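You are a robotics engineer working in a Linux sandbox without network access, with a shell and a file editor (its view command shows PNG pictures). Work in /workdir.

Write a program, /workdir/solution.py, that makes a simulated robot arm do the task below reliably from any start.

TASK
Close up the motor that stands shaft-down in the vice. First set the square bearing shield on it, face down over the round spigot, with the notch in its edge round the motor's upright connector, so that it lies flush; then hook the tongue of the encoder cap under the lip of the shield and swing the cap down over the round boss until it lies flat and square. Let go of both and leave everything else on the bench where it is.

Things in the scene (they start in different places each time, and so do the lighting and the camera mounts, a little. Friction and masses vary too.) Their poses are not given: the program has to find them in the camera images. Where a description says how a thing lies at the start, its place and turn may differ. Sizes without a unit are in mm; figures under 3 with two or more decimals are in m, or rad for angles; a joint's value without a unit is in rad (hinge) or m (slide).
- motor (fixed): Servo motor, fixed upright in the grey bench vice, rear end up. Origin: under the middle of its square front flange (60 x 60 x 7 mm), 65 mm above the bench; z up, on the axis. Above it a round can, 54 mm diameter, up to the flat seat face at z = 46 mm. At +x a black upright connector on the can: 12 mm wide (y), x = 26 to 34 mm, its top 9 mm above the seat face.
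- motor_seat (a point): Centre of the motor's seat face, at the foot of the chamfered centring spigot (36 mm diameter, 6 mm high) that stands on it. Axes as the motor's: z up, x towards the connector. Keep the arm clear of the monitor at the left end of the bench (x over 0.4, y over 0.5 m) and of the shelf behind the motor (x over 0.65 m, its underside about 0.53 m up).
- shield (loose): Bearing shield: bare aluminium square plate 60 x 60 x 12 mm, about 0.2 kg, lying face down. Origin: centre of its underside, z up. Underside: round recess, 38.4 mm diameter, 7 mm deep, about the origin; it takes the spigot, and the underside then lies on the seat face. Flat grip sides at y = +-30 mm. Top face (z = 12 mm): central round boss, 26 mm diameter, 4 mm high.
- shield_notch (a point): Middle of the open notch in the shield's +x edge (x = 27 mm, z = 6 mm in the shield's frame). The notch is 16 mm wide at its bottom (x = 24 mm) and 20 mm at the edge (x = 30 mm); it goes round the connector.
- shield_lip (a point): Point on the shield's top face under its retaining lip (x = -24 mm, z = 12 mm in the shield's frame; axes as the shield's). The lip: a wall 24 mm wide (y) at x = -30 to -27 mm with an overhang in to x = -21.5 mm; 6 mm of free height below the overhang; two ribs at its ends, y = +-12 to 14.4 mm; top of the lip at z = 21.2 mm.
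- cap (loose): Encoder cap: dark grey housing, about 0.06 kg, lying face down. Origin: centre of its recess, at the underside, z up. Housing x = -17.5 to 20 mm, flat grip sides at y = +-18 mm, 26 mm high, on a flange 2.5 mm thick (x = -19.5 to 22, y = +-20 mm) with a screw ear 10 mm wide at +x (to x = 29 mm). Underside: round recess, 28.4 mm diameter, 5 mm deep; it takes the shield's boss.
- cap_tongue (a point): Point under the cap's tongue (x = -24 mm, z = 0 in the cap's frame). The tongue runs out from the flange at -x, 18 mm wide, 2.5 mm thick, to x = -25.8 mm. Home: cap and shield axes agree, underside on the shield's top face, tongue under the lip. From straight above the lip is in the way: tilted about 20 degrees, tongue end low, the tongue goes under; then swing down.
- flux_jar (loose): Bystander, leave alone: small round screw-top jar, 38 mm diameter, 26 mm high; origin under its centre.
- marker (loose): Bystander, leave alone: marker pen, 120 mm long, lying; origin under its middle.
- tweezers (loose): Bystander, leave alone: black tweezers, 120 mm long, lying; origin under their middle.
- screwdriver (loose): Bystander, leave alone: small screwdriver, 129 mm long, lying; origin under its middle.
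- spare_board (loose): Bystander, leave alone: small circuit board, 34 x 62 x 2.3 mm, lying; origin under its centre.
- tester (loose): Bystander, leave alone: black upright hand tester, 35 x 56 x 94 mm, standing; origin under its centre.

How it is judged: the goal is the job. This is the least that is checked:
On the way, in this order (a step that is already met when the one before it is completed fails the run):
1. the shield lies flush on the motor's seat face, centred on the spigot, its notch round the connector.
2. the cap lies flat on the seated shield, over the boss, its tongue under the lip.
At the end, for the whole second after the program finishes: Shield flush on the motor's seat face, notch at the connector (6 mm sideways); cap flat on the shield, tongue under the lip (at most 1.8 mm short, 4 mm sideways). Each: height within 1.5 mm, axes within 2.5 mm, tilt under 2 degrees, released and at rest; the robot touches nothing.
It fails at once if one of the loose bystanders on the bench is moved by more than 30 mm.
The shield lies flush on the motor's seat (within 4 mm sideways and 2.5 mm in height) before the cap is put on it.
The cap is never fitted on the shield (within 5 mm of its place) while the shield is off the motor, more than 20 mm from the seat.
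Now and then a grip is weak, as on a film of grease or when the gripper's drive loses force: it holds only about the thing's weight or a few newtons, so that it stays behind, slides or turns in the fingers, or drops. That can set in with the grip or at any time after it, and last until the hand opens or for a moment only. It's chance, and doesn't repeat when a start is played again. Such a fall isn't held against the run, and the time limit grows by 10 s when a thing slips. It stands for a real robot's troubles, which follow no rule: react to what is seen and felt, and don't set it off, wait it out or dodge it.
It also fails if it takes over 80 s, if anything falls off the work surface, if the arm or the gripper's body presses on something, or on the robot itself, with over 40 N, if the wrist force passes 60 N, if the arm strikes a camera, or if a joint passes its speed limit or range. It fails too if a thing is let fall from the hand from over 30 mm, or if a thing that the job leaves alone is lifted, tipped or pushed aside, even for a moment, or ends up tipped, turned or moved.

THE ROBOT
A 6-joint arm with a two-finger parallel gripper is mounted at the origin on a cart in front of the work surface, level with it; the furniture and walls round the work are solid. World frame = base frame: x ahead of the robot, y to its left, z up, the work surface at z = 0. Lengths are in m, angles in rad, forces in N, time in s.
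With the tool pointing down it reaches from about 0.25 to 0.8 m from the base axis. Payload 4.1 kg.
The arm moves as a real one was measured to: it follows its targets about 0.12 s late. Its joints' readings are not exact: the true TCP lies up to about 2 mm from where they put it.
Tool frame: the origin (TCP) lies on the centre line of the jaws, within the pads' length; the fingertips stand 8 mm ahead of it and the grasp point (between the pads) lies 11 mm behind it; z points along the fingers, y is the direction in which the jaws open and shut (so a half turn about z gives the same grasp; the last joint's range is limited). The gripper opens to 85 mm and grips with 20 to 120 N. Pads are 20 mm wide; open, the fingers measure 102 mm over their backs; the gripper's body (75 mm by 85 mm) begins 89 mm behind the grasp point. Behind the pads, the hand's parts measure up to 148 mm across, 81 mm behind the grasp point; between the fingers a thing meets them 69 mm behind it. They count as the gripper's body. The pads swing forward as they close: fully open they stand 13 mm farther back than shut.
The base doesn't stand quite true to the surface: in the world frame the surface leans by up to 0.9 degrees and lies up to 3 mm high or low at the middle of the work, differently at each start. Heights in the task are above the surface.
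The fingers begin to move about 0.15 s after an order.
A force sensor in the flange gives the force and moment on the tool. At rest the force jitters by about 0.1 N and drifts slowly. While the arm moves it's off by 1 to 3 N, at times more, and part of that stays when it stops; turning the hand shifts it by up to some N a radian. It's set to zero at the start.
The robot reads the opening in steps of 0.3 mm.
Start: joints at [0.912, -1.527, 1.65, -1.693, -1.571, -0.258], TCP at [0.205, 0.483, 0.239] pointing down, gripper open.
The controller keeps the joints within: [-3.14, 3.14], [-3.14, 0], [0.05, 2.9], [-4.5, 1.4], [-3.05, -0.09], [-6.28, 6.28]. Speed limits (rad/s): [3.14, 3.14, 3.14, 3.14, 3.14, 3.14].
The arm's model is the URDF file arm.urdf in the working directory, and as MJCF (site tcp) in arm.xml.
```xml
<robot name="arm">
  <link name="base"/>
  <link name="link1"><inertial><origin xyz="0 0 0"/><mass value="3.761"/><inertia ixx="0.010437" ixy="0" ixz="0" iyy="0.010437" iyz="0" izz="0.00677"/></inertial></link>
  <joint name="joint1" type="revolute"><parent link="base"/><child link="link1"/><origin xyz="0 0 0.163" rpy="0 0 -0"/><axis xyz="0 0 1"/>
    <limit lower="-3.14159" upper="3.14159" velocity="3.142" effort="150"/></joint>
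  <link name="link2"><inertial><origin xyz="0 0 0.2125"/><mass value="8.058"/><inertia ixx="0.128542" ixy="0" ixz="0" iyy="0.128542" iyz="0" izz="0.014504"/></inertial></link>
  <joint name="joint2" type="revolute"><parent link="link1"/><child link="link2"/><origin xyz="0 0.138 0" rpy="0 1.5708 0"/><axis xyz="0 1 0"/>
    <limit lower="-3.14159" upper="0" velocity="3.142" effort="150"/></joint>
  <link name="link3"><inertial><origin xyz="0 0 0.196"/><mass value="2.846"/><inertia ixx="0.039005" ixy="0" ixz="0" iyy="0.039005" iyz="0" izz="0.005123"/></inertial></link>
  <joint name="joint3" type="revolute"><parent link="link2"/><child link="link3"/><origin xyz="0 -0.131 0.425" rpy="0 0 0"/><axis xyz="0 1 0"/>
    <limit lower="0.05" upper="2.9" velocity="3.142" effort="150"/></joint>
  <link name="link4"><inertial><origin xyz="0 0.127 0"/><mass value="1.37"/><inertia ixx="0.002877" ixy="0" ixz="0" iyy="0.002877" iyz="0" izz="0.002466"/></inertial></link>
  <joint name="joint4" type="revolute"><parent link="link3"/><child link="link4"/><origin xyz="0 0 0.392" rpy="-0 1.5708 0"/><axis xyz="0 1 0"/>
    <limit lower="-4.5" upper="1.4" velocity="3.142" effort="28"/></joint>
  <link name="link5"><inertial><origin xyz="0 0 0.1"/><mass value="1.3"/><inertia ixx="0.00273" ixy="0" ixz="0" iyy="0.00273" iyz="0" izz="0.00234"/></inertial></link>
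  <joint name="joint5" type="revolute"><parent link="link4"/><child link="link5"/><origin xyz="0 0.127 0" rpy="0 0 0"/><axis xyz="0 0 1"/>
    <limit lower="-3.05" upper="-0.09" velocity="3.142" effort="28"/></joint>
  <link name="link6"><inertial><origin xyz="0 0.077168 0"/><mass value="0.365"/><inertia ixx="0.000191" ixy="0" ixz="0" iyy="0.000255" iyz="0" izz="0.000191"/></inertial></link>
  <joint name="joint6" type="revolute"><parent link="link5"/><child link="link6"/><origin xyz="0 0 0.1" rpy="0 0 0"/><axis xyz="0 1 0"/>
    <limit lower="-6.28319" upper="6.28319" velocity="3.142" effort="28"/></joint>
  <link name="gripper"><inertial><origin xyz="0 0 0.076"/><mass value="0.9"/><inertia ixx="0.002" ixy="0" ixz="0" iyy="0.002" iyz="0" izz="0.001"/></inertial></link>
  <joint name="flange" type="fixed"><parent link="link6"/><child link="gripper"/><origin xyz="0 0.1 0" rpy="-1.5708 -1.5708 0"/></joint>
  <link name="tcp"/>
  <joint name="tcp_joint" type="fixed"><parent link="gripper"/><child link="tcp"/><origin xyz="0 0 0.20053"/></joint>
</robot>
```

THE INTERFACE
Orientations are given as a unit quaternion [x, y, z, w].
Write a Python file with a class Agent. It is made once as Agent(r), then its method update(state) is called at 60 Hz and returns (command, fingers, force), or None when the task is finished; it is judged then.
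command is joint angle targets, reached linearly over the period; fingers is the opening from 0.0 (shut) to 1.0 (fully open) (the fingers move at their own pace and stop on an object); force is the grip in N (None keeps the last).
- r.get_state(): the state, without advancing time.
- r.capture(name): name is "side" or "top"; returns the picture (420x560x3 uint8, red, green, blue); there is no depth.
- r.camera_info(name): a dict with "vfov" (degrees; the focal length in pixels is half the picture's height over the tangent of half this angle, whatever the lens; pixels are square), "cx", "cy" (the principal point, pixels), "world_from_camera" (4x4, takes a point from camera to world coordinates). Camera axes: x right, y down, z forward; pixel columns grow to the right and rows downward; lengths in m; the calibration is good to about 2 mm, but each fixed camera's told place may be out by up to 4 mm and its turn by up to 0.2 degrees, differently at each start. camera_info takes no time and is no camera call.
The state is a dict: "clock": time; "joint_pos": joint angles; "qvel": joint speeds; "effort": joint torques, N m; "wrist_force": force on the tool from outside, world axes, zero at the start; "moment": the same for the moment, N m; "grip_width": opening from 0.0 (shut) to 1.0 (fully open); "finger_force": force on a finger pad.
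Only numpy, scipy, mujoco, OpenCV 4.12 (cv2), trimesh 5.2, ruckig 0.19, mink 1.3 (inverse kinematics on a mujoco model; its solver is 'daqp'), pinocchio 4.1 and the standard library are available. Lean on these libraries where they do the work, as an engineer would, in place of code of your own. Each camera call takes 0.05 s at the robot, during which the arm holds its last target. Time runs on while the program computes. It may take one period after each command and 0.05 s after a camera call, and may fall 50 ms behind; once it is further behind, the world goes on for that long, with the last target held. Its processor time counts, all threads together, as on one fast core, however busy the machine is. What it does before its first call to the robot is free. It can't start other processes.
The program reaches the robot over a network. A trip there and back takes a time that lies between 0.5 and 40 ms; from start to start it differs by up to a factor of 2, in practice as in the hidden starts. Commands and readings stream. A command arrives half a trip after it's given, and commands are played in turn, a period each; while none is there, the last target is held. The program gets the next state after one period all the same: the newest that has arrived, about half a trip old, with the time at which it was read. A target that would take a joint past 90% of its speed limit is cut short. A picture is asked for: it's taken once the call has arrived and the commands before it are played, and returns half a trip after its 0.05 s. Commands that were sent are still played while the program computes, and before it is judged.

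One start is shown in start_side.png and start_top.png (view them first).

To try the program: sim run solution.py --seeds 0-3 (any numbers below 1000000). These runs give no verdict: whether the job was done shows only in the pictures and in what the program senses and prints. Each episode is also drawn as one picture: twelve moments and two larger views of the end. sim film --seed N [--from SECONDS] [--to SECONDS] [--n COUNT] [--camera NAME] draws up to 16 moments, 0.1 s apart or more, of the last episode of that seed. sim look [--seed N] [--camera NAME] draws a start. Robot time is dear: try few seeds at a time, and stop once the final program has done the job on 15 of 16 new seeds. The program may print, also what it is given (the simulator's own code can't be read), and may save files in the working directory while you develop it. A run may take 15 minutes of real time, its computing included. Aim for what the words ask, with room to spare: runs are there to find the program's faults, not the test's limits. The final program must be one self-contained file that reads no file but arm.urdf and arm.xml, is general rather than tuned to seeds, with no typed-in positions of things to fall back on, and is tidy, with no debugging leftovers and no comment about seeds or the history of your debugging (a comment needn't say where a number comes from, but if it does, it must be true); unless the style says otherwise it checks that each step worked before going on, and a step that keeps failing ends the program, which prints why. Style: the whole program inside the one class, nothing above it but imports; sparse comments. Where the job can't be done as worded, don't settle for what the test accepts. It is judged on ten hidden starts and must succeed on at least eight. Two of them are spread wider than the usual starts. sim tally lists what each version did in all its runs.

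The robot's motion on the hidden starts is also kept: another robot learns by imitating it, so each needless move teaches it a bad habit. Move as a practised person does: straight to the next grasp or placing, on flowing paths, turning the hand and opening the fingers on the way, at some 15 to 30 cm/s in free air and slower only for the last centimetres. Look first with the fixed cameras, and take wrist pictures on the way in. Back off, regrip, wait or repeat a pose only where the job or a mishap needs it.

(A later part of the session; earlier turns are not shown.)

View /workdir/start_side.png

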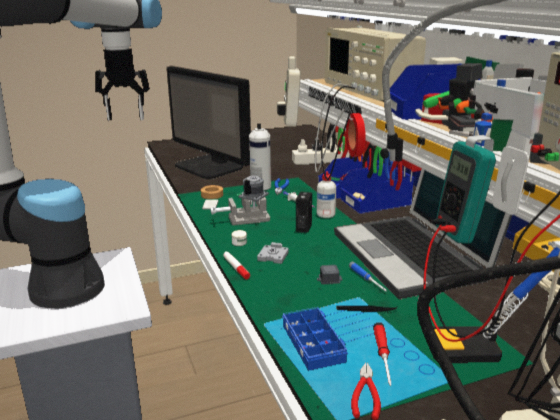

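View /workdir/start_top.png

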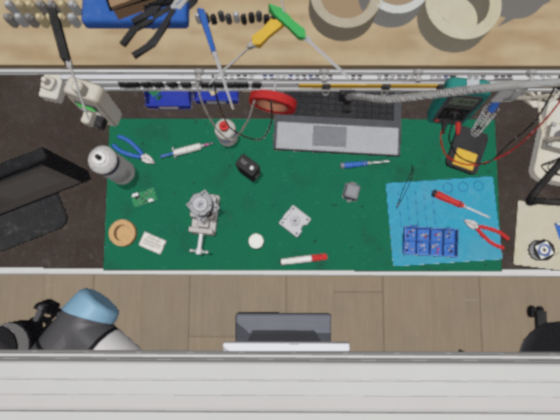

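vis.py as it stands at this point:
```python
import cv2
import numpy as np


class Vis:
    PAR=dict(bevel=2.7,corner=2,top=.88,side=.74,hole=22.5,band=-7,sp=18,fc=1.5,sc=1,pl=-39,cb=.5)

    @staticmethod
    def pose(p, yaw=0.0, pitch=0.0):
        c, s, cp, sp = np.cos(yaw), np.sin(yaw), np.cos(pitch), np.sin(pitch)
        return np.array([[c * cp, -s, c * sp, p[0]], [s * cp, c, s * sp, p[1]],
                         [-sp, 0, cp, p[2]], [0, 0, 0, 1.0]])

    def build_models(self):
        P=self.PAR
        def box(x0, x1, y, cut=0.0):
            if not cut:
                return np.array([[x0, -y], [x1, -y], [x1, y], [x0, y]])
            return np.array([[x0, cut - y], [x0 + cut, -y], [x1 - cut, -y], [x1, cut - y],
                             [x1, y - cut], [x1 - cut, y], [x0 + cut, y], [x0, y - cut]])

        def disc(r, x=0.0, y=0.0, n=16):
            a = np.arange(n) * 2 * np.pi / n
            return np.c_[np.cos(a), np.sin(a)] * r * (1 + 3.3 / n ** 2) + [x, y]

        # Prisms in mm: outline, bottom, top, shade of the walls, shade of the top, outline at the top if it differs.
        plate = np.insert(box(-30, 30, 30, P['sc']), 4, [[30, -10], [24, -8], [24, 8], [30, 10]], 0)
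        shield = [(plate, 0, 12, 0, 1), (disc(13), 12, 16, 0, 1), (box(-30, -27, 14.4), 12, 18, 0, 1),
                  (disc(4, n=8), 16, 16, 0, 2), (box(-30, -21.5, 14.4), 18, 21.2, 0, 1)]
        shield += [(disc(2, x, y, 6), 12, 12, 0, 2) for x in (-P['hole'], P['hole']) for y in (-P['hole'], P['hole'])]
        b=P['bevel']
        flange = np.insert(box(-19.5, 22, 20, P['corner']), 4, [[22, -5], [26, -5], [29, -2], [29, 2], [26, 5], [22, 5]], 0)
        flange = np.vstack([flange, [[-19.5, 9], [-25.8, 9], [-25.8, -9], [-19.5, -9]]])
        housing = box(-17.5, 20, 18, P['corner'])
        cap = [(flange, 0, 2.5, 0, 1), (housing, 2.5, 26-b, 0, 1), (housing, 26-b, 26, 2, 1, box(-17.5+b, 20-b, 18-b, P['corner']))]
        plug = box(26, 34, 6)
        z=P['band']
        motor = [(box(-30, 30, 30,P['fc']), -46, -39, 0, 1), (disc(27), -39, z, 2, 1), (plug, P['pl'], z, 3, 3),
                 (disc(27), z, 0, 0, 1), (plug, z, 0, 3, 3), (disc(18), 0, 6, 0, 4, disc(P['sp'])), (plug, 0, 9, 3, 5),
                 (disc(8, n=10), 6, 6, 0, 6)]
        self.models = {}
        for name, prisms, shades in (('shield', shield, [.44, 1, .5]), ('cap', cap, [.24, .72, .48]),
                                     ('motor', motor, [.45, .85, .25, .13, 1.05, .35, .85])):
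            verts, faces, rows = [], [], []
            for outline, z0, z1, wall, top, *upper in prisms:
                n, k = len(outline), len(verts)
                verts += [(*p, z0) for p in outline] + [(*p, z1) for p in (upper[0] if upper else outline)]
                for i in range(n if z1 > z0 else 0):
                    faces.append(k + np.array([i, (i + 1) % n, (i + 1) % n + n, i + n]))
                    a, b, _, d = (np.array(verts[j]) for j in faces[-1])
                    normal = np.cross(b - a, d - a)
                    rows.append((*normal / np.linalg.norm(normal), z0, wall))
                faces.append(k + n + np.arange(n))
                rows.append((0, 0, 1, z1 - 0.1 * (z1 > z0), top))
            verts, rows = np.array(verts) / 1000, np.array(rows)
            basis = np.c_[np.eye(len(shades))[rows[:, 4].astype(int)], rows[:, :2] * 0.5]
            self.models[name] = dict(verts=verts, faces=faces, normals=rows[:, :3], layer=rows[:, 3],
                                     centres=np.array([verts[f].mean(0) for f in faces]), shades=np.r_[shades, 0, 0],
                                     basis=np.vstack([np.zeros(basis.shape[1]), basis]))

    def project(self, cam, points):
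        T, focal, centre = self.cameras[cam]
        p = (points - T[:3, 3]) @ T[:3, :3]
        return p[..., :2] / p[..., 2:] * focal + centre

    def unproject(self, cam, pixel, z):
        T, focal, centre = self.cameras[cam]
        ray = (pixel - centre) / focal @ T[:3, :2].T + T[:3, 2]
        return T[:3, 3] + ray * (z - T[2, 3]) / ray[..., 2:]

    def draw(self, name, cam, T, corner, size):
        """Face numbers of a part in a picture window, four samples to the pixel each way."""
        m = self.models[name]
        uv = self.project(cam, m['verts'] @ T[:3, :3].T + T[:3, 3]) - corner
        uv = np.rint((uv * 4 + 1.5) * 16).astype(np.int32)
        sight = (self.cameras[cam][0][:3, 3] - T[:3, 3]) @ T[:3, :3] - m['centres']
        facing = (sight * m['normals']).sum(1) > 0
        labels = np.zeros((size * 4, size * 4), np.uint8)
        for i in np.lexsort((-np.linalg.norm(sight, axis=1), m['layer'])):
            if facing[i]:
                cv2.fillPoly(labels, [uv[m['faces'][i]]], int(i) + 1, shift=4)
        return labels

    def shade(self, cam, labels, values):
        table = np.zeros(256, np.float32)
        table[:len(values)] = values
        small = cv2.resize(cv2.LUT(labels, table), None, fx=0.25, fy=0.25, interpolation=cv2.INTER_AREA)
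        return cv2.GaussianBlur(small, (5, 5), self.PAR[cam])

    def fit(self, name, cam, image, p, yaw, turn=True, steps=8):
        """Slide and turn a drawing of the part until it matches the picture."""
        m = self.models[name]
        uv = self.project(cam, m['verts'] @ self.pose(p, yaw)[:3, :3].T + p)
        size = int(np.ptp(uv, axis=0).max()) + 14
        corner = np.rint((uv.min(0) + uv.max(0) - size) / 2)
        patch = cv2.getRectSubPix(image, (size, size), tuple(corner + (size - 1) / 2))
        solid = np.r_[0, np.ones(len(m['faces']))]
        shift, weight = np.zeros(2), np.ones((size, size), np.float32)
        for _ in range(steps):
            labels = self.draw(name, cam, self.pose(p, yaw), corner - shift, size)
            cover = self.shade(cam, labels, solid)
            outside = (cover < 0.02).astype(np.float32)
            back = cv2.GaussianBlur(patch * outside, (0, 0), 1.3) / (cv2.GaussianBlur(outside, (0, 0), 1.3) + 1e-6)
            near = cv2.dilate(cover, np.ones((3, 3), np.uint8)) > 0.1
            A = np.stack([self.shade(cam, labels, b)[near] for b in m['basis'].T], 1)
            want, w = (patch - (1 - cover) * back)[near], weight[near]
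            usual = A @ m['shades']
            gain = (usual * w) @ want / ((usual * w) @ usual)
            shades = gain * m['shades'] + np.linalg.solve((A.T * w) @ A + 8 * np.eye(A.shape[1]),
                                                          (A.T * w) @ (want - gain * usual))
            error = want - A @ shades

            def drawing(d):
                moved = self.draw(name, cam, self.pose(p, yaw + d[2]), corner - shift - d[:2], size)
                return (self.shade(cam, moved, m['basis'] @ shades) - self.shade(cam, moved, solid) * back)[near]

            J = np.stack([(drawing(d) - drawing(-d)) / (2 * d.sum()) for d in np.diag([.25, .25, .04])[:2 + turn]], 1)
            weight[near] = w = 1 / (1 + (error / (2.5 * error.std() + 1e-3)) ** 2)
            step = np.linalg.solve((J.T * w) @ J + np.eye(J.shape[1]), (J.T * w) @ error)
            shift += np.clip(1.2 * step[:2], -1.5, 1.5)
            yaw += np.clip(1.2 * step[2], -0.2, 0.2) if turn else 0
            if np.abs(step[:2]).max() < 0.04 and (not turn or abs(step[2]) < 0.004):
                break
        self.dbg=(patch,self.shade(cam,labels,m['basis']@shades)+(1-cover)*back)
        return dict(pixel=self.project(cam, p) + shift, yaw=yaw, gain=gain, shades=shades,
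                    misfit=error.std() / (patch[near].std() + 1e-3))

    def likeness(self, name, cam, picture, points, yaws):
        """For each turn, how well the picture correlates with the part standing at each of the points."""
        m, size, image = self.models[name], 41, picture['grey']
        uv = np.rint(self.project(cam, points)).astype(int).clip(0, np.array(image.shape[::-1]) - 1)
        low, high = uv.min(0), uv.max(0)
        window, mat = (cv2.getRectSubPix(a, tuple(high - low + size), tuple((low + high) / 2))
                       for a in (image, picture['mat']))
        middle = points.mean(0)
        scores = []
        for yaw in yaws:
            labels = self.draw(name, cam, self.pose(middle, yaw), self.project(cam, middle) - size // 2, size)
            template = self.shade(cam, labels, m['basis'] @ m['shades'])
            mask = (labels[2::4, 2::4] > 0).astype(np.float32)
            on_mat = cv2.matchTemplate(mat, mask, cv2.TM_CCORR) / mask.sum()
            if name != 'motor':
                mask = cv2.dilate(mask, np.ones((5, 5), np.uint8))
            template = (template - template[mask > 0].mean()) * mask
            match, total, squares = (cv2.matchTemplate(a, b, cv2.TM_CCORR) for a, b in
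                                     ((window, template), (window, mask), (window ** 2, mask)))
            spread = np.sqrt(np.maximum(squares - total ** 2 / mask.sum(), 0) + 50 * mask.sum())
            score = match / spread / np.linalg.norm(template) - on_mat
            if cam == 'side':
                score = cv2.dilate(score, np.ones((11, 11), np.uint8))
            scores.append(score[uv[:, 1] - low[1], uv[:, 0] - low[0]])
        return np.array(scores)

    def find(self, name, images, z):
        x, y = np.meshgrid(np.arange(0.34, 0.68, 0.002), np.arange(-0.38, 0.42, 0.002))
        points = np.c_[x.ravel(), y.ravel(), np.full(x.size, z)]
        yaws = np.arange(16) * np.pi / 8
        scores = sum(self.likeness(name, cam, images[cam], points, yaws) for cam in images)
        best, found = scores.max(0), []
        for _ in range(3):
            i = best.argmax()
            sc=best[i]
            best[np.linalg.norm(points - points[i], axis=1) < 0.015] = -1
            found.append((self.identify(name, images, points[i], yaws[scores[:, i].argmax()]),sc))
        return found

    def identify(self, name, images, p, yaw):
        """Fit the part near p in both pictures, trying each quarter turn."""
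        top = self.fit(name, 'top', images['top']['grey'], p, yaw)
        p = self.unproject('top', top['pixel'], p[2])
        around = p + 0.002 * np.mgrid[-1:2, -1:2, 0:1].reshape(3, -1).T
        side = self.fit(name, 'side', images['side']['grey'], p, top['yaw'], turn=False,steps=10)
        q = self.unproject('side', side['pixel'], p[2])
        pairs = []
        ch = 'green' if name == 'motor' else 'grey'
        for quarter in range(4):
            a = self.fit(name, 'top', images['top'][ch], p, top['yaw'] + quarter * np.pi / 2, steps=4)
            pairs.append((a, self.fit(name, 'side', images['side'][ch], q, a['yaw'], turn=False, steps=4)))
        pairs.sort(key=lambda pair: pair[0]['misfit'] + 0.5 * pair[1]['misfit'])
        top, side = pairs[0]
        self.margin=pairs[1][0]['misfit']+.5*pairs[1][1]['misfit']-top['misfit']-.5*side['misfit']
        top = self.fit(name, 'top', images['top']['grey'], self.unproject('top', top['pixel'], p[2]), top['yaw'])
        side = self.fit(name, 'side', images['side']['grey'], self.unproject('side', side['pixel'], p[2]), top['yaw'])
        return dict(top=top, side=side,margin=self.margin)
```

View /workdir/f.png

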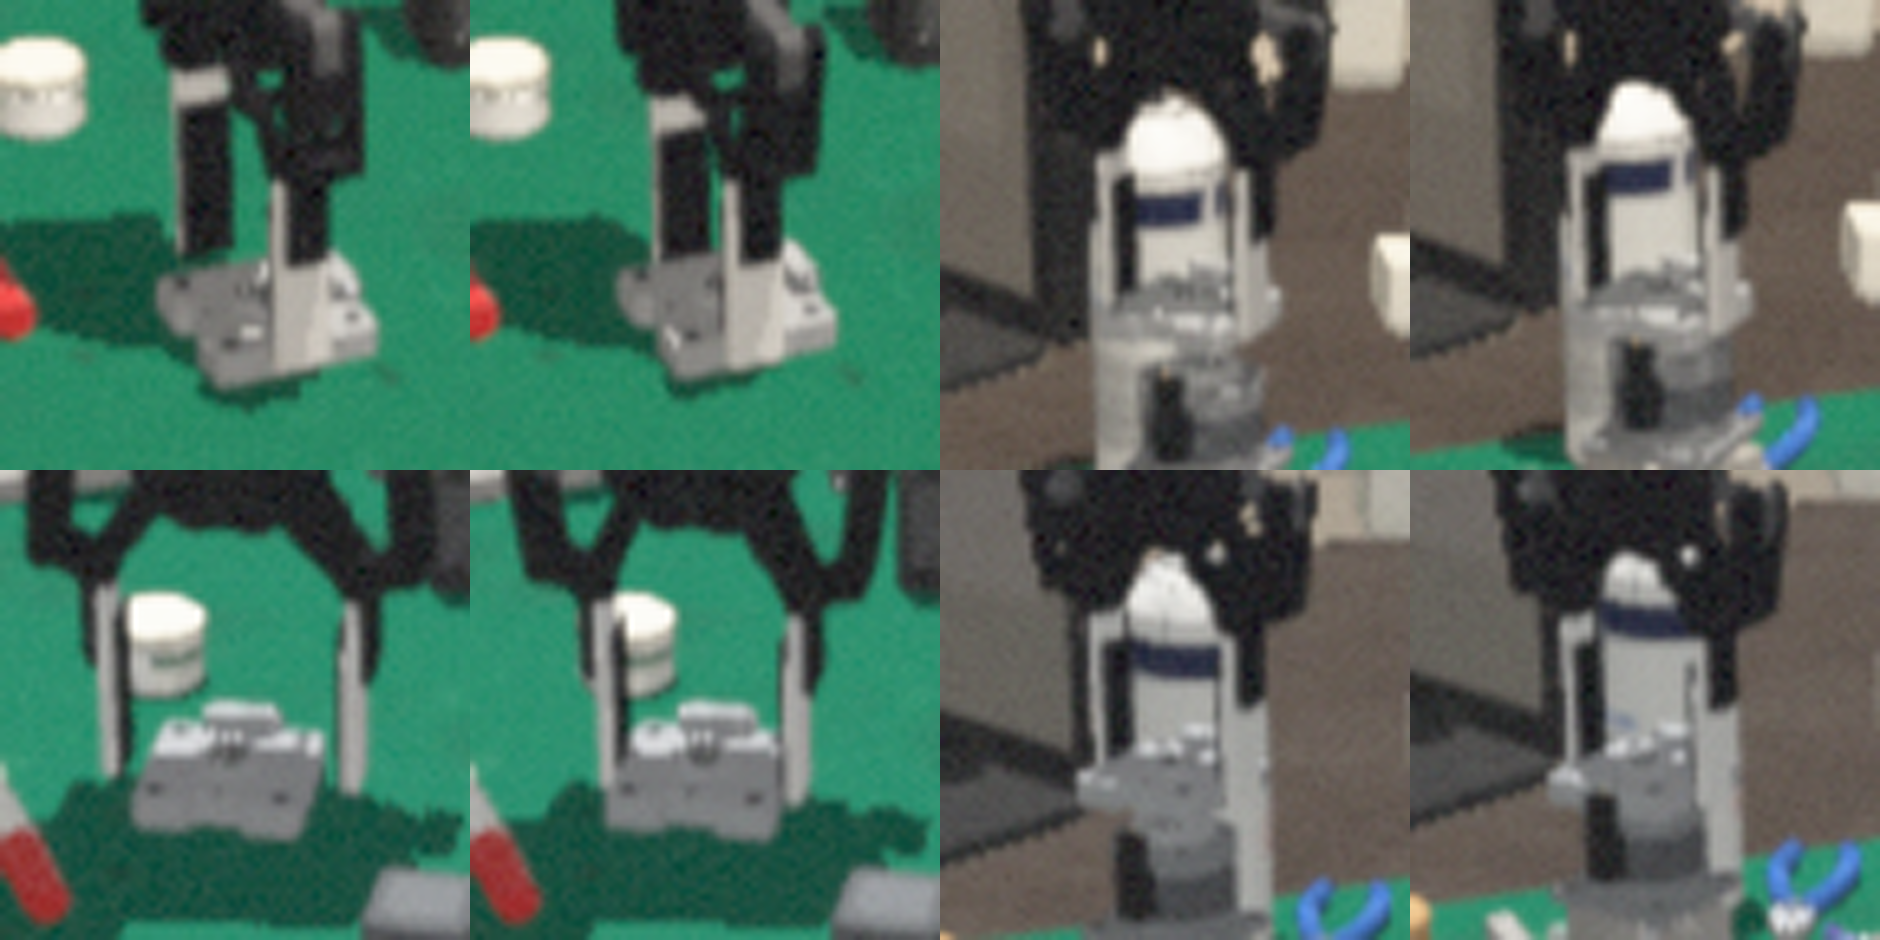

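```bash
cd /workdir; cat > solution.py <<'E'
from collections import deque

import cv2
import mujoco
import numpy as np
from ruckig import ControlInterface, InputParameter, OutputParameter, Result, Ruckig
from scipy.interpolate import BSpline
from scipy.optimize import least_squares
from scipy.spatial.transform import Rotation


class Agent:
    """Seats the bearing shield on the motor, then hooks the encoder cap on to it.

    The cameras' errors are larger than the clearances, so sightings and touches are fused
    in one estimate, and each part goes in tilted and finds its place by feel.
    """

    DT = 1 / 60
    UP = np.array([0.0, 0.0, 1.0])
    STROKE = 0.085
    GRIP = 55.0
    SEAT = 0.111
    PLATE = 0.012
    TRAVEL_HEIGHT = 0.145
    TRIES = 4
    WIDTH = {'shield': 0.060, 'cap': 0.036}
    TILT = {'shield': np.radians(8), 'cap': np.radians(20)}
    GRASP = {'shield': np.array([0.0, 0.0, 0.0075]), 'cap': np.array([0.001, 0.0, 0.016])}
    TONGUE = np.array([-0.0258, 0.0, 0.0])
    HEEL = np.array([-0.028, 0.0, 0.0])
    BLUR = {'top': 0.88, 'side': 0.74}

    def __init__(self, r):
        cv2.setNumThreads(1)
        self.robot = r
        self.models = self.build_models()
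        self.arm = mujoco.MjModel.from_xml_path('arm.xml')
        self.data = mujoco.MjData(self.arm)
        self.cameras = {}
        for cam in ('top', 'side'):
            info = r.camera_info(cam)
            self.cameras[cam] = (np.array(info['world_from_camera']), 210 / np.tan(np.radians(info['vfov'] / 2)),
                                 np.array([info['cx'], info['cy']]))
        self.q = np.array(r.get_state()['joint_pos'])
        self.goal = self.forward(self.q)
        self.opening = self.STROKE
        self.forces, self.moments = deque(maxlen=12), deque(maxlen=12)
        self.sightings, self.touches, self.estimate = [], [], np.zeros(15)
        self.held = self.seating = None
        self.job = self.work()

    def update(self, state):
        self.tcp = self.forward(state['joint_pos'])
        self.width = state['grip_width'] * self.STROKE
        self.pad_force = state['finger_force']
        self.forces.append(np.array(state['wrist_force']))
        self.moments.append(np.array(state['moment']))
        try:
            next(self.job)
        except StopIteration:
            return None
        except RuntimeError as reason:
            print('Stopped:', reason)
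            return None
        self.q = self.inverse(self.goal)
        return self.q, self.opening / self.STROKE, self.GRIP

    # The job

    def work(self):
        pictures = self.look()
        self.motor = self.search('motor', pictures)
        shield, cap = self.search('shield', pictures), self.search('cap', pictures)
        tries = {'shield': 0, 'cap': 0}
        while True:
            part = cap if self.is_seated(shield) else shield
            name = part['name']
            tries[name] += 1
            if tries[name] > self.TRIES:
                raise RuntimeError(f'the {name} is not in place after {self.TRIES} tries')
            yield from self.reach(part)
            if name == 'shield' and (yield from self.fit_shield(shield)):
                yield from self.reach(cap)
                shield = self.sight_on_motor('shield', self.look())
                if self.is_seated(shield):
                    name = 'cap'
            if name == 'cap' and (yield from self.fit_cap(cap, shield)):
                yield from self.move([self.goal[:3, 3] - 0.07 * self.goal[:3, 2]])
                yield from self.pause(0.15)
                if self.cap_looks_home(shield):
                    break
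            print(f'The {name} may not be in place; looking again.')
            yield from self.stand_clear()
            pictures = self.look()
            cap = self.sight_on_motor('cap', pictures) if name == 'cap' else None
            if cap is None:
                cap = self.search('cap', pictures)
                shield = self.sight_on_motor('shield', pictures) or self.search('shield', pictures)
            elif self.is_home(cap, shield):
                break
        print('The shield is seated and the cap is home.')

    def fit_shield(self, shield):
        """Lip side low, the recess is hooked over the spigot, drawn against it and laid flat."""
        if not (yield from self.grasp(shield)):
            return False
        seat, tilt = self.pose(self.place(self.motor), self.motor['yaw']), self.TILT['shield']
        if not (yield from self.bring(seat @ self.pose([-0.003, 0, 0.0055], pitch=-tilt), shield['on_motor'])):
            return False
        floor = seat[2, 3] - 0.003
        yield from self.slide(seat, 0.004, 0.004, 0.010, floor + 0.003)
        yield from self.swing(seat, self.HEEL, tilt, 0.8, -0.0012, floor)
        firm = yield from self.press(seat, floor)
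        self.seating = (shield, self.grasp_pose, self.tcp.copy()) if firm else None
        yield from self.release()
        return True

    def fit_cap(self, cap, shield):
        """Tongue low, the cap slides down the boss's edge and under the lip, then swings flat."""
        if not (yield from self.grasp(cap)):
            return False
        home, tilt = self.shield_pose(shield) @ self.pose([0, 0, self.PLATE]), self.TILT['cap']
        if cap['on_motor']:
            yield from self.unhook(tilt)
        entry = home @ self.pose([-0.0172, 0, 0.0025], pitch=-tilt) @ self.pose(-self.TONGUE)
        if not (yield from self.bring(entry, cap['on_motor'])):
            return False
        floor = home[2, 3] - 0.003
        yield from self.slide(home, -0.005, 0.003, 0.013, floor + 0.0088)
        yield from self.swing(home, self.TONGUE, tilt, 1.3, 0.0006, floor)
        yield from self.press(home, floor)
        yield from self.release()
        return True

    def is_seated(self, shield):
        if shield is None or not shield['on_motor']:
            return False
        off = self.place(shield) - self.place(self.motor)
        return np.hypot(*off[:2]) < 0.003 and off[2] < 0.002 and np.cos(shield['yaw'] - self.motor['yaw']) > 0.98

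    def is_home(self, cap, shield):
        off = self.place(cap) - self.place(shield) - self.PLATE * self.UP
        return np.hypot(*off[:2]) < 0.0028 and off[2] < 0.0018 and np.cos(cap['yaw'] - shield['yaw']) > 0.98

    def cap_looks_home(self, shield):
        p = self.unproject('side', shield['side'], self.SEAT) + self.PLATE * self.UP
        seen = self.fit('cap', 'side', self.look(['side'])['side']['grey'], p, shield['yaw'], turn=False)
        return seen['misfit'] < 0.5 and np.linalg.norm(seen['pixel'] - self.project('side', p)) < 1

    # Handling

    def reach(self, part):
        name, yaw = part['name'], part['yaw']
        # The hand leans at the grasp so that it stays clear of the shelf when the part is tilted.
        lean = np.radians(3) if name == 'shield' else np.radians(10 - 3.5 * (np.cos(yaw) + np.cos(self.motor['yaw'])))
        grasps = [self.pose(self.place(part), yaw) @ self.pose(self.GRASP[name], pitch=lean) @ np.diag([s, -s, -1, 1])
                  for s in (1, -1)]
        target = max(grasps, key=lambda T: T[:3, 1] @ self.goal[:3, 1])
        here, there = self.goal[:3, 3], target[:3, 3]
        top = max(self.TRAVEL_HEIGHT + 0.02, there[2] + 0.06)
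        points = [there - target[:3, 2] * d for d in (top - there[2], 0.04, 0)]
        if here[2] < top:
            points = [here + 0.025 * self.UP, np.r_[here[:2], top]] + points
        yield from self.move(points, target[:3, :3], opening=self.WIDTH[name] + 0.019)

    def grasp(self, part):
        """Close on the part; the opening at which a pad first meets it tells where it really lay."""
        name, full = part['name'], self.WIDTH[part['name']]
        for _ in range(3):
            self.opening, first = 0.0, None
            for _ in range(90):
                before = self.width
                yield
                if first is None and self.pad_force > 0.02:
                    first, rest = (self.width + before) / 2, np.mean(list(self.moments)[-7:-1], 0)
                    yield
                    push = (self.moments[-1] + self.moments[-2] - 2 * rest) @ self.tcp[:3, 0]
                    if 'felt' not in part and full - 0.002 < first < full + 0.022:
                        part['felt'] = -np.sign(push) * max(first - full, 0) / 2
                        self.touches.append((part, self.tcp[:3, 3] + part['felt'] * self.tcp[:3, 1], self.tcp[:3, 1]))
                if self.pad_force > 0.8 * self.GRIP or self.width < full - 0.012:
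                    break
            if abs(self.width - full + 0.002) > 0.007:
                print(f'The {name} is not between the fingers.')
                break
            if self.pad_force > 0.8 * self.GRIP:
                self.solve()
                self.held, self.grasp_pose = name, self.tcp.copy()
                self.in_hand = self.hand_offset(part, self.grasp_pose)
                return True
            print(f'The grip on the {name} is weak; gripping again.')
            yield from self.release()
        yield from self.release(full + 0.019)
        return False

    def hand_offset(self, part, hand):
        """The part's pose in the tool frame: the pads centre and square it."""
        offset = np.linalg.inv(hand) @ self.pose(self.place(part), part['yaw'])
        offset[1, 3] = 0
        return offset

    def shield_pose(self, shield):
        if self.seating is None:
            return self.pose(self.place(shield), shield['yaw'])
        source, picked, placed = self.seating
        T = placed @ self.hand_offset(source, picked)
        return self.pose(T[:3, 3], np.arctan2(T[1, 0], T[0, 0]))

    def dropped(self):
        return self.held is not None and self.width < self.WIDTH[self.held] - 0.010

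    def part_height(self):
        return (self.goal @ self.in_hand)[2, 3]

    def bring(self, target, nearby):
        """Carry the part to above the target pose and lower it until it touches."""
        hand = target @ np.linalg.inv(self.in_hand)
        here, above = self.goal[:3, 3], hand[:3, 3] + 0.016 * self.UP
        if nearby:
            points = [np.r_[here[:2], above[2] + 0.012], above + 0.012 * self.UP, above]
        else:
            points = [here + 0.02 * self.UP, np.r_[here[:2], self.TRAVEL_HEIGHT], above + 0.03 * self.UP, above]
        yield from self.move(points, hand[:3, :3], end_speed=0.025)
        while not self.dropped():
            gap = self.goal[2, 3] - hand[2, 3]
            self.tare = np.mean(list(self.forces)[:6], 0)
            if gap < -0.004 or self.forces[-1][2] - self.tare[2] > (2.0 if gap < 0.007 else 4.0):
                return True
            self.goal[2, 3] -= np.interp(gap, [0.003, 0.012], [0.006, 0.025]) * self.DT
            yield
        print(f'The {self.held} slipped out of the hand.')
        self.held = None
        return False

    def comply(self, frame, velocity, floor):
        """One step of moving at a velocity in the frame while giving way to the contact force."""
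        force = (np.mean(list(self.forces)[-2:], 0) - self.tare) @ frame[:3, :3]
        give = force - np.clip(force, [-0.8, -0.8, 0], [0.8, 0.8, 0])
        velocity = np.clip(velocity + give * [0.0006, 0.0007, 0.0005], -0.012, 0.012)
        if self.part_height() < floor:
            velocity[2] = max(velocity[2], 0)
        self.goal[:3, 3] += frame[:3, :3] @ velocity * self.DT
        return force, velocity

    def slide(self, frame, speed, sink, reach, floor):
        """Slide along the frame's x, bearing down, until a wall stops the part."""
        start, stopped = self.goal[:3, 3].copy(), 0
        for _ in range(240):
            force, velocity = self.comply(frame, np.array([speed, 0, -sink]), floor)
            stopped = stopped + 1 if velocity[0] / speed < 0.35 and np.abs(velocity[1:]).max() < 0.0012 else 0
            if stopped > 3 or abs((self.goal[:3, 3] - start) @ frame[:3, 0]) > reach:
                return stopped > 3
            yield
        return False

    def swing(self, frame, pivot, angle, duration, shift, floor):
        """Turn the part about one of its points, easing it off the wall by shift."""
        ease = np.diff(self.smooth(np.linspace(0, 1, int(duration / self.DT) + 1)))
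        for share in ease:
            centre = (self.goal @ self.in_hand @ self.pose(pivot))[:3, 3]
            turn = Rotation.from_rotvec(frame[:3, 1] * angle * share).as_matrix()
            self.goal[:3, :3] = turn @ self.goal[:3, :3]
            self.goal[:3, 3] = centre + turn @ (self.goal[:3, 3] - centre) + frame[:3, 0] * shift * share
            self.comply(frame, np.array([0, 0, -0.002]), floor)
            yield

    def press(self, frame, floor):
        """Bear down until the part stands still; False if it gives way without end."""
        still = 0
        for _ in range(150):
            force, velocity = self.comply(frame, np.array([0, 0, -0.004]), floor)
            still = still + 1 if np.abs(velocity).max() < 0.0008 else 0
            if still > 5:
                return force[2] > 5
            yield
        return False

    def unhook(self, tilt):
        cap = self.goal @ self.in_hand
        lifted = cap @ self.pose(self.TONGUE + [0.002, 0, 0.001], pitch=-tilt) @ self.pose(-self.TONGUE)
        for T in (lifted, lifted @ self.pose([0.009, 0, 0])):
            hand = T @ np.linalg.inv(self.in_hand)
            yield from self.move([hand[:3, 3]], hand[:3, :3], speed=0.03)

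    def release(self, opening=None):
        self.opening = opening or (self.WIDTH[self.held] + 0.016 if self.held else self.width + 0.010)
        self.held = None
        for _ in range(60):
            self.goal[:3, 3] += 0.15 * (self.tcp[:3, 3] - self.goal[:3, 3])
            yield
            if self.width > self.opening - 0.006:
                break

    def stand_clear(self):
        here = self.goal[:3, 3]
        top = max(here[2] + 0.02, self.TRAVEL_HEIGHT + 0.04)
        yaw = np.arctan2(self.goal[1, 0], self.goal[0, 0])
        yield from self.move([np.r_[here[:2], top], np.r_[0.27, max(here[1], 0.15), top]],
                             self.pose([0, 0, 0], yaw)[:3, :3] @ np.diag([1, -1, -1]))
        yield from self.pause(0.1)

    # Motion

    @staticmethod
    def pose(p, yaw=0.0, pitch=0.0):
        c, s, cp, sp = np.cos(yaw), np.sin(yaw), np.cos(pitch), np.sin(pitch)
        return np.array([[c * cp, -s, c * sp, p[0]], [s * cp, c, s * sp, p[1]], [-sp, 0, cp, p[2]], [0, 0, 0, 1.0]])

    @staticmethod
    def smooth(u):
        u = np.clip(u, 0, 1)
        return u * u * (3 - 2 * u)

    def forward(self, q):
        self.data.qpos[:] = q
        mujoco.mj_kinematics(self.arm, self.data)
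        T = np.eye(4)
        T[:3, :3], T[:3, 3] = self.data.site('tcp').xmat.reshape(3, 3), self.data.site('tcp').xpos
        return T

    def inverse(self, target):
        q, J = self.q.copy(), np.zeros((6, 6))
        for _ in range(3):
            T = self.forward(q)
            mujoco.mj_comPos(self.arm, self.data)
            mujoco.mj_jacSite(self.arm, self.data, J[:3], J[3:], self.arm.site('tcp').id)
            turn = Rotation.from_matrix(target[:3, :3] @ T[:3, :3].T).as_rotvec()
            q += np.linalg.solve(J, np.r_[target[:3, 3] - T[:3, 3], turn])
        return np.clip(q, *self.arm.jnt_range.T)

    def pause(self, seconds):
        for _ in range(round(seconds / self.DT)):
            yield

    def move(self, points, rotation=None, speed=0.28, end_speed=0.0, opening=None):
        """Follow a spline through the corners, turning the hand on the way; brakes if the part drops."""
        corners = np.array([self.goal[:3, 3], *points])
        degree = min(2, len(points))
        knots = np.r_[[0] * degree, np.linspace(0, 1, len(corners) - degree + 1), [1] * degree]
        curve, u = BSpline(knots, corners, degree), np.linspace(0, 1, 400)
        along = np.r_[0, np.cumsum(np.linalg.norm(np.diff(curve(u), axis=0), axis=1))]
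        length, start = along[-1], self.goal[:3, :3].copy()
        turn = np.zeros(3) if rotation is None else Rotation.from_matrix(rotation @ start.T).as_rotvec()
        margin = min(0.03, 0.2 * length) * (degree > 1)
        timer, now, out = Ruckig(1, self.DT), InputParameter(1), OutputParameter(1)
        now.current_position, now.target_position, now.target_velocity = [0], [length], [end_speed]
        now.max_velocity = [max(end_speed, min(speed, 1.2 * (length - 2 * margin) / (np.linalg.norm(turn) + 1e-6)))]
        now.max_acceleration, now.max_jerk = [0.6], [4.0]
        rest, result = self.forces[-1], Result.Working
        while result == Result.Working:
            if np.linalg.norm(self.forces[-1] - rest) > 35:
                raise RuntimeError('the hand ran into something')
            if self.dropped():
                now.control_interface, now.target_velocity = ControlInterface.Velocity, [0]
            result = timer.update(now, out)
            out.pass_to_input(now)
            s = out.new_position[0]
            self.goal[:3, 3] = curve(np.interp(s, along, u))
            share = self.smooth((s - margin) / (length - 2 * margin))
            self.goal[:3, :3] = Rotation.from_rotvec(turn * share).as_matrix() @ start
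            if opening is not None and s > 0.3 * length:
                self.opening = opening
            yield

    # Estimation

    def place(self, part):
        i = 15 + 3 * part['index']
        return self.estimate[i:i + 3]

    def solve(self):
        """Fit both cameras' errors, the bench's plane and all sighted places to all that was seen and felt."""
        spread = np.r_[np.tile([0.0023] * 3 + [0.002] * 3, 2), 0.002, 0.007, 0.007]
        middle = np.mean([s['start'][:2] for s in self.sightings[:3]], 0)
        pixels = {cam: np.array([s[cam] for s in self.sightings]) for cam in self.cameras}
        heights, slack = np.array([(s['start'][2], s['slack']) for s in self.sightings]).T

        def residuals(x):
            places = x[15:].reshape(-1, 3)
            out = [x[:15] / spread, (places[:, 2] - heights - x[12] - (places[:, :2] - middle) @ x[13:15]) / slack]
            for cam, error in zip(self.cameras, x[:12].reshape(2, 6)):
                moved = places + error[:3] + np.cross(error[3:], places - self.cameras[cam][0][:3, 3])
                out.append((self.project(cam, moved) - pixels[cam]).ravel() / 0.2)
            out += [[(places[part['index']] - point) @ axis / 0.0006] for part, point, axis in self.touches]
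            if self.seating is not None:
                source, picked, placed = self.seating
                offset = (places[source['index']] - picked[:3, 3]) @ picked[:3, :3] * [1, 0, 1]
                out.append((placed[:3, 3] + placed[:3, :3] @ offset - places[self.motor['index']]) / 0.001)
            return np.concatenate(out)

        self.estimate = least_squares(residuals, self.estimate, method='lm', x_scale=0.001, ftol=1e-3).x

    def record(self, name, top, side, z, slack, on_motor):
        start = self.unproject('top', top['pixel'], z)
        turn = np.angle(np.exp(1j * (side['yaw'] - top['yaw'])))
        part = dict(name=name, top=top['pixel'], side=side['pixel'], yaw=top['yaw'] + 0.25 * np.clip(turn, -0.05, 0.05),
                    start=start, slack=slack, on_motor=on_motor, index=len(self.sightings))
        self.sightings.append(part)
        self.estimate = np.r_[self.estimate, start]
        self.solve()
        return part

    # Vision

    def look(self, cameras=('top', 'side')):
        pictures = {}
        for cam in cameras:
            red, green, blue = cv2.split(self.robot.capture(cam).astype(np.float32))
            # In 'grey' the green mat is black, lit or shaded.
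            pictures[cam] = dict(grey=red - 0.2 * green, green=green,
                                 mat=((green > 1.5 * red + 5) & (green > blue)).astype(np.float32))
        return pictures

    def search(self, name, pictures):
        """Find a part anywhere within reach on the bench."""
        z = self.SEAT if name == 'motor' else 0.0
        x, y = np.meshgrid(np.arange(0.33, 0.68, 0.002), np.arange(-0.38, 0.44, 0.002))
        points = np.c_[x.ravel(), y.ravel(), np.full(x.size, z)]
        yaws = np.arange(16) * np.pi / 8
        scores = sum(self.likeness(name, cam, pictures[cam], points, yaws) for cam in pictures)
        best, found = scores.max(0), []
        while len(found) < 4 and (not found or best.max() > found[0][1] - 0.25):
            i = best.argmax()
            top, side = self.identify(name, pictures, points[i], yaws[scores[:, i].argmax()])
            doubt = top['misfit'] + side['misfit'] * (2 if name == 'motor' else 0.5)
            found.append((doubt - best[i], best[i], top, side))
            best[np.linalg.norm(points - points[i], axis=1) < 0.02] = -np.inf
        _, _, top, side = min(found, key=lambda f: f[0])
        if top['misfit'] > (0.6 if name == 'motor' else 0.35):
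            raise RuntimeError(f'the {name} is not to be seen lying face down on the bench')
        return self.record(name, top, side, z, 0.0004 if len(self.sightings) < 3 else 0.002, False)

    def sight_on_motor(self, name, pictures):
        z = self.SEAT + (self.PLATE if name == 'cap' else 0)
        p = np.r_[self.motor['start'][:2], z]
        top, side = self.identify(name, pictures, p, self.motor['yaw'])
        if top['misfit'] > 0.4:
            return None
        return self.record(name, top, side, z, 0.02, True)

    def identify(self, name, pictures, p, yaw):
        """Fit the part near p in both pictures, trying its other turns too."""
        channel, turns = ('green', 8) if name == 'motor' else ('grey', 4)
        top = self.fit(name, 'top', pictures['top']['grey'], p, yaw)
        p = self.unproject('top', top['pixel'], p[2])
        q = p
        if self.sightings:
            known = self.sightings[0]
            q = self.unproject('side', self.project('side', p) + known['side'] - self.project('side', known['start']), p[2])
        side = self.fit(name, 'side', pictures['side']['grey'], q, top['yaw'], turn=False, steps=10)
        q = self.unproject('side', side['pixel'], p[2])
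        pairs = []
        for k in range(turns):
            a = self.fit(name, 'top', pictures['top'][channel], p, top['yaw'] + k * 2 * np.pi / turns, steps=4)
            pairs.append((a, self.fit(name, 'side', pictures['side'][channel], q, a['yaw'], turn=False, steps=3)))
        top, side = min(pairs, key=lambda pair: pair[0]['misfit'] + 0.5 * pair[1]['misfit'])
        top = self.fit(name, 'top', pictures['top']['grey'], self.unproject('top', top['pixel'], p[2]), top['yaw'])
        side = self.fit(name, 'side', pictures['side']['grey'], self.unproject('side', side['pixel'], p[2]), top['yaw'])
        return top, side

    def likeness(self, name, cam, picture, points, yaws):
        """For each turn, how well the picture correlates with the part standing at each of the points."""
        model, size = self.models[name], 41
        uv = np.rint(self.project(cam, points)).astype(int).clip(0, np.array(picture['grey'].shape[::-1]) - 1)
        low, high = uv.min(0), uv.max(0)
        grey, mat = (cv2.getRectSubPix(picture[k], tuple(high - low + size), tuple((low + high) / 2))
                     for k in ('grey', 'mat'))
        middle, scores = points.mean(0), []
        for yaw in yaws:
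            labels = self.draw(name, cam, self.pose(middle, yaw), self.project(cam, middle) - size // 2, size)
            template = self.shade(cam, labels, model['basis'] @ model['shades'])
            mask = (labels[2::4, 2::4] > 0).astype(np.float32)
            bare = cv2.matchTemplate(mat, mask, cv2.TM_CCORR) / mask.sum()
            if name != 'motor':
                mask = cv2.dilate(mask, np.ones((5, 5), np.uint8))
            template = (template - template[mask > 0].mean()) * mask
            match, total, squares = (cv2.matchTemplate(a, b, cv2.TM_CCORR)
                                     for a, b in ((grey, template), (grey, mask), (grey ** 2, mask)))
            spread = np.sqrt(np.maximum(squares - total ** 2 / mask.sum(), 0) + 50 * mask.sum())
            score = match / spread / np.linalg.norm(template) - bare
            if cam == 'side':
                score = cv2.dilate(score, np.ones((11, 11), np.uint8))  # the cameras disagree by some pixels
            scores.append(score[uv[:, 1] - low[1], uv[:, 0] - low[0]])
        return np.array(scores)

    def fit(self, name, cam, image, p, yaw, turn=True, steps=8):
        """Slide and turn a drawing of the part until it matches the picture."""
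        model = self.models[name]
        uv = self.project(cam, model['vertices'] @ self.pose(p, yaw)[:3, :3].T + p)
        size = int(np.ptp(uv, axis=0).max()) + 14
        corner = np.rint((uv.min(0) + uv.max(0) - size) / 2)
        patch = cv2.getRectSubPix(image, (size, size), tuple(corner + (size - 1) / 2))
        solid = np.r_[0, np.ones(len(model['faces']))]
        shift, weight = np.zeros(2), np.ones((size, size), np.float32)
        for _ in range(steps):
            labels = self.draw(name, cam, self.pose(p, yaw), corner - shift, size)
            cover = self.shade(cam, labels, solid)
            outside = (cover < 0.02).astype(np.float32)
            back = cv2.GaussianBlur(patch * outside, (0, 0), 1.3) / (cv2.GaussianBlur(outside, (0, 0), 1.3) + 1e-6)
            near = cv2.dilate(cover, np.ones((3, 3), np.uint8)) > 0.1
            A = np.stack([self.shade(cam, labels, b)[near] for b in model['basis'].T], 1)
            want, w = (patch - (1 - cover) * back)[near], weight[near]
            usual = A @ model['shades']
            gain = (usual * w) @ want / ((usual * w) @ usual)
            shades = gain * model['shades'] + np.linalg.solve((A.T * w) @ A + 8 * np.eye(A.shape[1]),
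                                                              (A.T * w) @ (want - gain * usual))
            error = want - A @ shades

            def drawing(d):
                moved = self.draw(name, cam, self.pose(p, yaw + d[2]), corner - shift - d[:2], size)
                return (self.shade(cam, moved, model['basis'] @ shades) - self.shade(cam, moved, solid) * back)[near]

            nudges = np.diag([0.25, 0.25, 0.04])[:3 if turn else 2]
            J = np.stack([(drawing(d) - drawing(-d)) / (2 * d.sum()) for d in nudges], 1)
            weight[near] = w = 1 / (1 + (error / (2.5 * error.std() + 1e-3)) ** 2)
            step = np.r_[np.linalg.solve((J.T * w) @ J + np.eye(len(nudges)), (J.T * w) @ error), 0]
            shift += np.clip(1.2 * step[:2], -1.5, 1.5)
            yaw += np.clip(1.2 * step[2], -0.2, 0.2)
            if np.abs(step[:2]).max() < 0.04 and abs(step[2]) < 0.004:
                break
        return dict(pixel=self.project(cam, p) + shift, yaw=yaw, gain=gain, misfit=error.std() / (patch[near].std() + 1e-3))

    def draw(self, name, cam, T, corner, size):
        """Face numbers of a part in a picture window, four samples to the pixel each way."""
        model = self.models[name]
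        uv = self.project(cam, model['vertices'] @ T[:3, :3].T + T[:3, 3]) - corner
        uv = np.rint((uv * 4 + 1.5) * 16).astype(np.int32)
        sight = (self.cameras[cam][0][:3, 3] - T[:3, 3]) @ T[:3, :3] - model['centres']
        facing = (sight * model['normals']).sum(1) > 0
        labels = np.zeros((size * 4, size * 4), np.uint8)
        for i in np.lexsort((-np.linalg.norm(sight, axis=1), model['layers'])):
            if facing[i]:
                cv2.fillPoly(labels, [uv[model['faces'][i]]], int(i) + 1, shift=4)
        return labels

    def shade(self, cam, labels, values):
        table = np.zeros(256, np.float32)
        table[:len(values)] = values
        small = cv2.resize(cv2.LUT(labels, table), None, fx=0.25, fy=0.25, interpolation=cv2.INTER_AREA)
        return cv2.GaussianBlur(small, (5, 5), self.BLUR[cam])

    def project(self, cam, points):
        T, focal, centre = self.cameras[cam]
        p = (points - T[:3, 3]) @ T[:3, :3]
        return p[..., :2] / p[..., 2:] * focal + centre

    def unproject(self, cam, pixel, z):
        T, focal, centre = self.cameras[cam]
        ray = T[:3, :3] @ np.r_[(pixel - centre) / focal, 1]
        return T[:3, 3] + ray * (z - T[2, 3]) / ray[2]

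    @staticmethod
    def build_models():
        def box(x0, x1, y, cut=0.0):
            if not cut:
                return np.array([[x0, -y], [x1, -y], [x1, y], [x0, y]])
            return np.array([[x0, cut - y], [x0 + cut, -y], [x1 - cut, -y], [x1, cut - y],
                             [x1, y - cut], [x1 - cut, y], [x0 + cut, y], [x0, y - cut]])

        def disc(radius, x=0.0, y=0.0, n=16):
            a = np.arange(n) * 2 * np.pi / n
            return np.c_[np.cos(a), np.sin(a)] * radius * (1 + 3.3 / n ** 2) + [x, y]

        # Prisms in mm: outline, bottom, top, shade of the walls, shade of the top, top outline if it differs.
        plate = np.insert(box(-30, 30, 30, 1.0), 4, [[30, -10], [24, -8], [24, 8], [30, 10]], 0)
        shield = [(plate, 0, 12, 0, 1), (disc(13), 12, 16, 0, 1), (box(-30, -27, 14.4), 12, 18, 0, 1),
                  (disc(4, n=8), 16, 16, 0, 2), (box(-30, -21.5, 14.4), 18, 21.2, 0, 1)]
        shield += [(disc(2, x, y, 6), 12, 12, 0, 2) for x in (-22.5, 22.5) for y in (-22.5, 22.5)]
        flange = np.insert(box(-19.5, 22, 20, 2), 4, [[22, -5], [26, -5], [29, -2], [29, 2], [26, 5], [22, 5]], 0)
        flange = np.vstack([flange, [[-19.5, 9], [-25.8, 9], [-25.8, -9], [-19.5, -9]]])
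        housing = box(-17.5, 20, 18, 2)
        cap = [(flange, 0, 2.5, 0, 1), (housing, 2.5, 23.3, 0, 1), (housing, 23.3, 26, 2, 1, box(-14.8, 17.3, 15.3, 2))]
        plug = box(26, 34, 6)
        motor = [(box(-30, 30, 30, 1.5), -46, -39, 0, 1), (disc(27), -39, -7, 2, 1), (plug, -39, -7, 3, 3),
                 (disc(27), -7, 0, 0, 1), (plug, -7, 0, 3, 3), (disc(18), 0, 6, 0, 4), (plug, 0, 9, 3, 5),
                 (disc(8, n=10), 6, 6, 0, 6)]
        models = {}
        for name, prisms, shades in (('shield', shield, [0.44, 1, 0.5]), ('cap', cap, [0.24, 0.72, 0.48]),
                                     ('motor', motor, [0.45, 0.85, 0.25, 0.13, 1.05, 0.35, 0.85])):
            vertices, faces, rows = [], [], []
            for outline, z0, z1, wall, top, *upper in prisms:
                n, k = len(outline), len(vertices)
                vertices += [(*p, z0) for p in outline] + [(*p, z1) for p in (upper[0] if upper else outline)]
                for i in range(n if z1 > z0 else 0):
                    faces.append(k + np.array([i, (i + 1) % n, (i + 1) % n + n, i + n]))
                    a, b, _, d = (np.array(vertices[j]) for j in faces[-1])
                    normal = np.cross(b - a, d - a)
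                    rows.append((*normal / np.linalg.norm(normal), z0, wall))
                faces.append(k + n + np.arange(n))
                rows.append((0, 0, 1, z1 - 0.1 * (z1 > z0), top))
            vertices, rows = np.array(vertices) / 1000, np.array(rows)
            basis = np.c_[np.eye(len(shades))[rows[:, 4].astype(int)], rows[:, :2] * 0.5]
            models[name] = dict(vertices=vertices, faces=faces, normals=rows[:, :3], layers=rows[:, 3],
                                centres=np.array([vertices[f].mean(0) for f in faces]), shades=np.r_[shades, 0, 0],
                                basis=np.vstack([np.zeros(basis.shape[1]), basis]))
        return models
E
cat > devtail.py <<'E'


import pickle, time, inspect
Base = Agent
class Cam:
    def __init__(s, r, a): s.r, s.a = r, a
    def capture(s, n):
        im = s.r.capture(n); s.a.pics.append((n, len(s.a.log), im)); return im
class Agent(Base):
    def __init__(s, r):
        super().__init__(r); s.log = []; s.pics = []; s.robot = Cam(r, s); s.notes = []; s.last = None
    def say(s, *a):
        with np.printoptions(precision=1, suppress=True):
            t = ' '.join(str(x) for x in a); print(t); s.notes.append(t)
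    def record(s, name, top, side, z, slack, on_motor):
        p = super().record(name, top, side, z, slack, on_motor)
        s.say('seen', name, s.place(p) * 1e3, 'yaw %.1f' % (np.degrees(p['yaw']) % 360), 'mis %.2f %.2f' % (top['misfit'], side['misfit']),
              *(['off', (s.place(p) - s.place(s.motor)) * 1e3] if on_motor else []))
        return p
    def grasp(s, part):
        b = s.place(part).copy(); ok = yield from super().grasp(part)
        s.say('grasp', part['name'], ok, 'felt %.1f' % (part.get('felt', 9) * 1e3), 'shift', (s.place(part) - b) * 1e3, 't %.1f' % s.state['clock']); return ok
    def rel(s, frame): return (np.linalg.inv(frame) @ s.tcp @ s.in_hand)[:3, 3] * 1e3
    def slide(s, frame, *a):
        s.frame = frame; b = s.rel(frame); ok = yield from super().slide(frame, *a)
        s.say(' slide', ok, b, '->', s.rel(frame), 't %.1f' % s.state['clock']); return ok
    def press(s, frame, *a):
        b = s.rel(frame); ok = yield from super().press(frame, *a)
        s.say(' press', ok, b, '->', s.rel(frame), 't %.1f' % s.state['clock']); return ok
    def update(s, state):
        s.state = state; out = super().update(state)
        g, names = s.job, []
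        while g is not None and inspect.isgenerator(g): names.append(g.gi_code.co_name); g = g.gi_yieldfrom
        s.log.append(dict(state, tcp=s.tcp, goal=s.goal.copy(), tag=names[-1], held=s.held, opening=s.opening, tare=getattr(s, 'tare', 0), in_hand=getattr(s, 'in_hand', None), frame=getattr(s, 'frame', None)))
        weak = s.held is not None and s.pad_force < 35
        if weak != s.last and (weak or s.held): s.say('  WEAK' if weak else '  firm again', names[-1], 't %.2f ff %.1f w %.1f' % (state['clock'], s.pad_force, s.width * 1e3))
        s.last = weak
        if out is None:
            m = s.sightings[0]['start'] if s.sightings else [0, 0]
            pickle.dump(dict(log=s.log, pics=s.pics, cams=s.cameras, notes=s.notes, sightings=s.sightings), open('/workdir/data/r_%d_%d_%d.pkl' % (time.time(), m[0] * 1e3, m[1] * 1e3), 'wb'))
        return out
E
cat > dev.sh <<'E'
cat solution.py devtail.py $2 > dev.py; sim run dev.py --seeds $1
E
sh dev.sh 1-2
```

```text
seed 1: ran (5.87 s, 0.53 s of it while the program computed)
  peaks (forces smoothed over 0.04 s; joint_speed as a share of its limit): {'wrist_N': 19.11, 'joint_speed': 0.25}
  printed:
    seen motor [554.4 283.  110.2] yaw 222.7 mis 0.34 0.37
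    seen shield [473.2 -78.8  -0.7] yaw 181.6 mis 0.14 0.20
    seen cap [ 564.4 -200.6   -1.2] yaw 172.3 mis 0.17 0.21
    grasp shield True felt 3.4 shift [-0.5 -3.4  0.6] t 4.3
    Stopped: the hand ran into something
seed 2: ran (31.43 s, 1.09 s of it while the program computed)
  peaks (forces smoothed over 0.04 s; joint_speed as a share of its limit): {'wrist_N': 18.22, 'joint_speed': 0.66}
  printed:
    seen motor [495.2 219.7 111.7] yaw 181.1 mis 0.43 0.39
    seen shield [ 528.2 -152.8   -1.1] yaw 195.7 mis 0.13 0.20
    seen cap [563.5 -23.8   0.2] yaw 242.4 mis 0.22 0.24
    grasp shield True felt 1.6 shift [-0.  -1.7  0.3] t 4.8
     slide True [-2.9  0.1  5.2] -> [2.1 0.4 4.5] t 10.5
     press True [1.6 0.3 1.8] -> [1.5 0.3 1.8] t 11.4
    seen shield [494.2 215.4 120.8] yaw 180.3 mis 0.20 0.47 off [-1.  -0.7  7.3]
    The shield may not be in place; looking again.
    seen cap [563.6 -25.5   1. ] yaw 242.0 mis 0.20 0.23
    seen shield [494.2 216.6 114.1] yaw 181.2 mis 0.20 0.35 off [-1.2  0.5  0.5]
    grasp cap True felt -0.4 shift [-0.2 -0.   0. ] t 19.2
     slide False [ 7.  -0.  10.3] -> [-5.4 -0.1  7.7] t 25.5
     press True [-3.3 -0.1  0.1] -> [-3.4 -0.1  0.2] t 26.9
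    The cap may not be in place; looking again.
    Stopped: the cap is not to be seen lying face down on the bench
seed 1 drawn, picture: /workdir/pics/film_16_1.png
seed 2 drawn, picture: /workdir/pics/film_16_2.png
2 run
```

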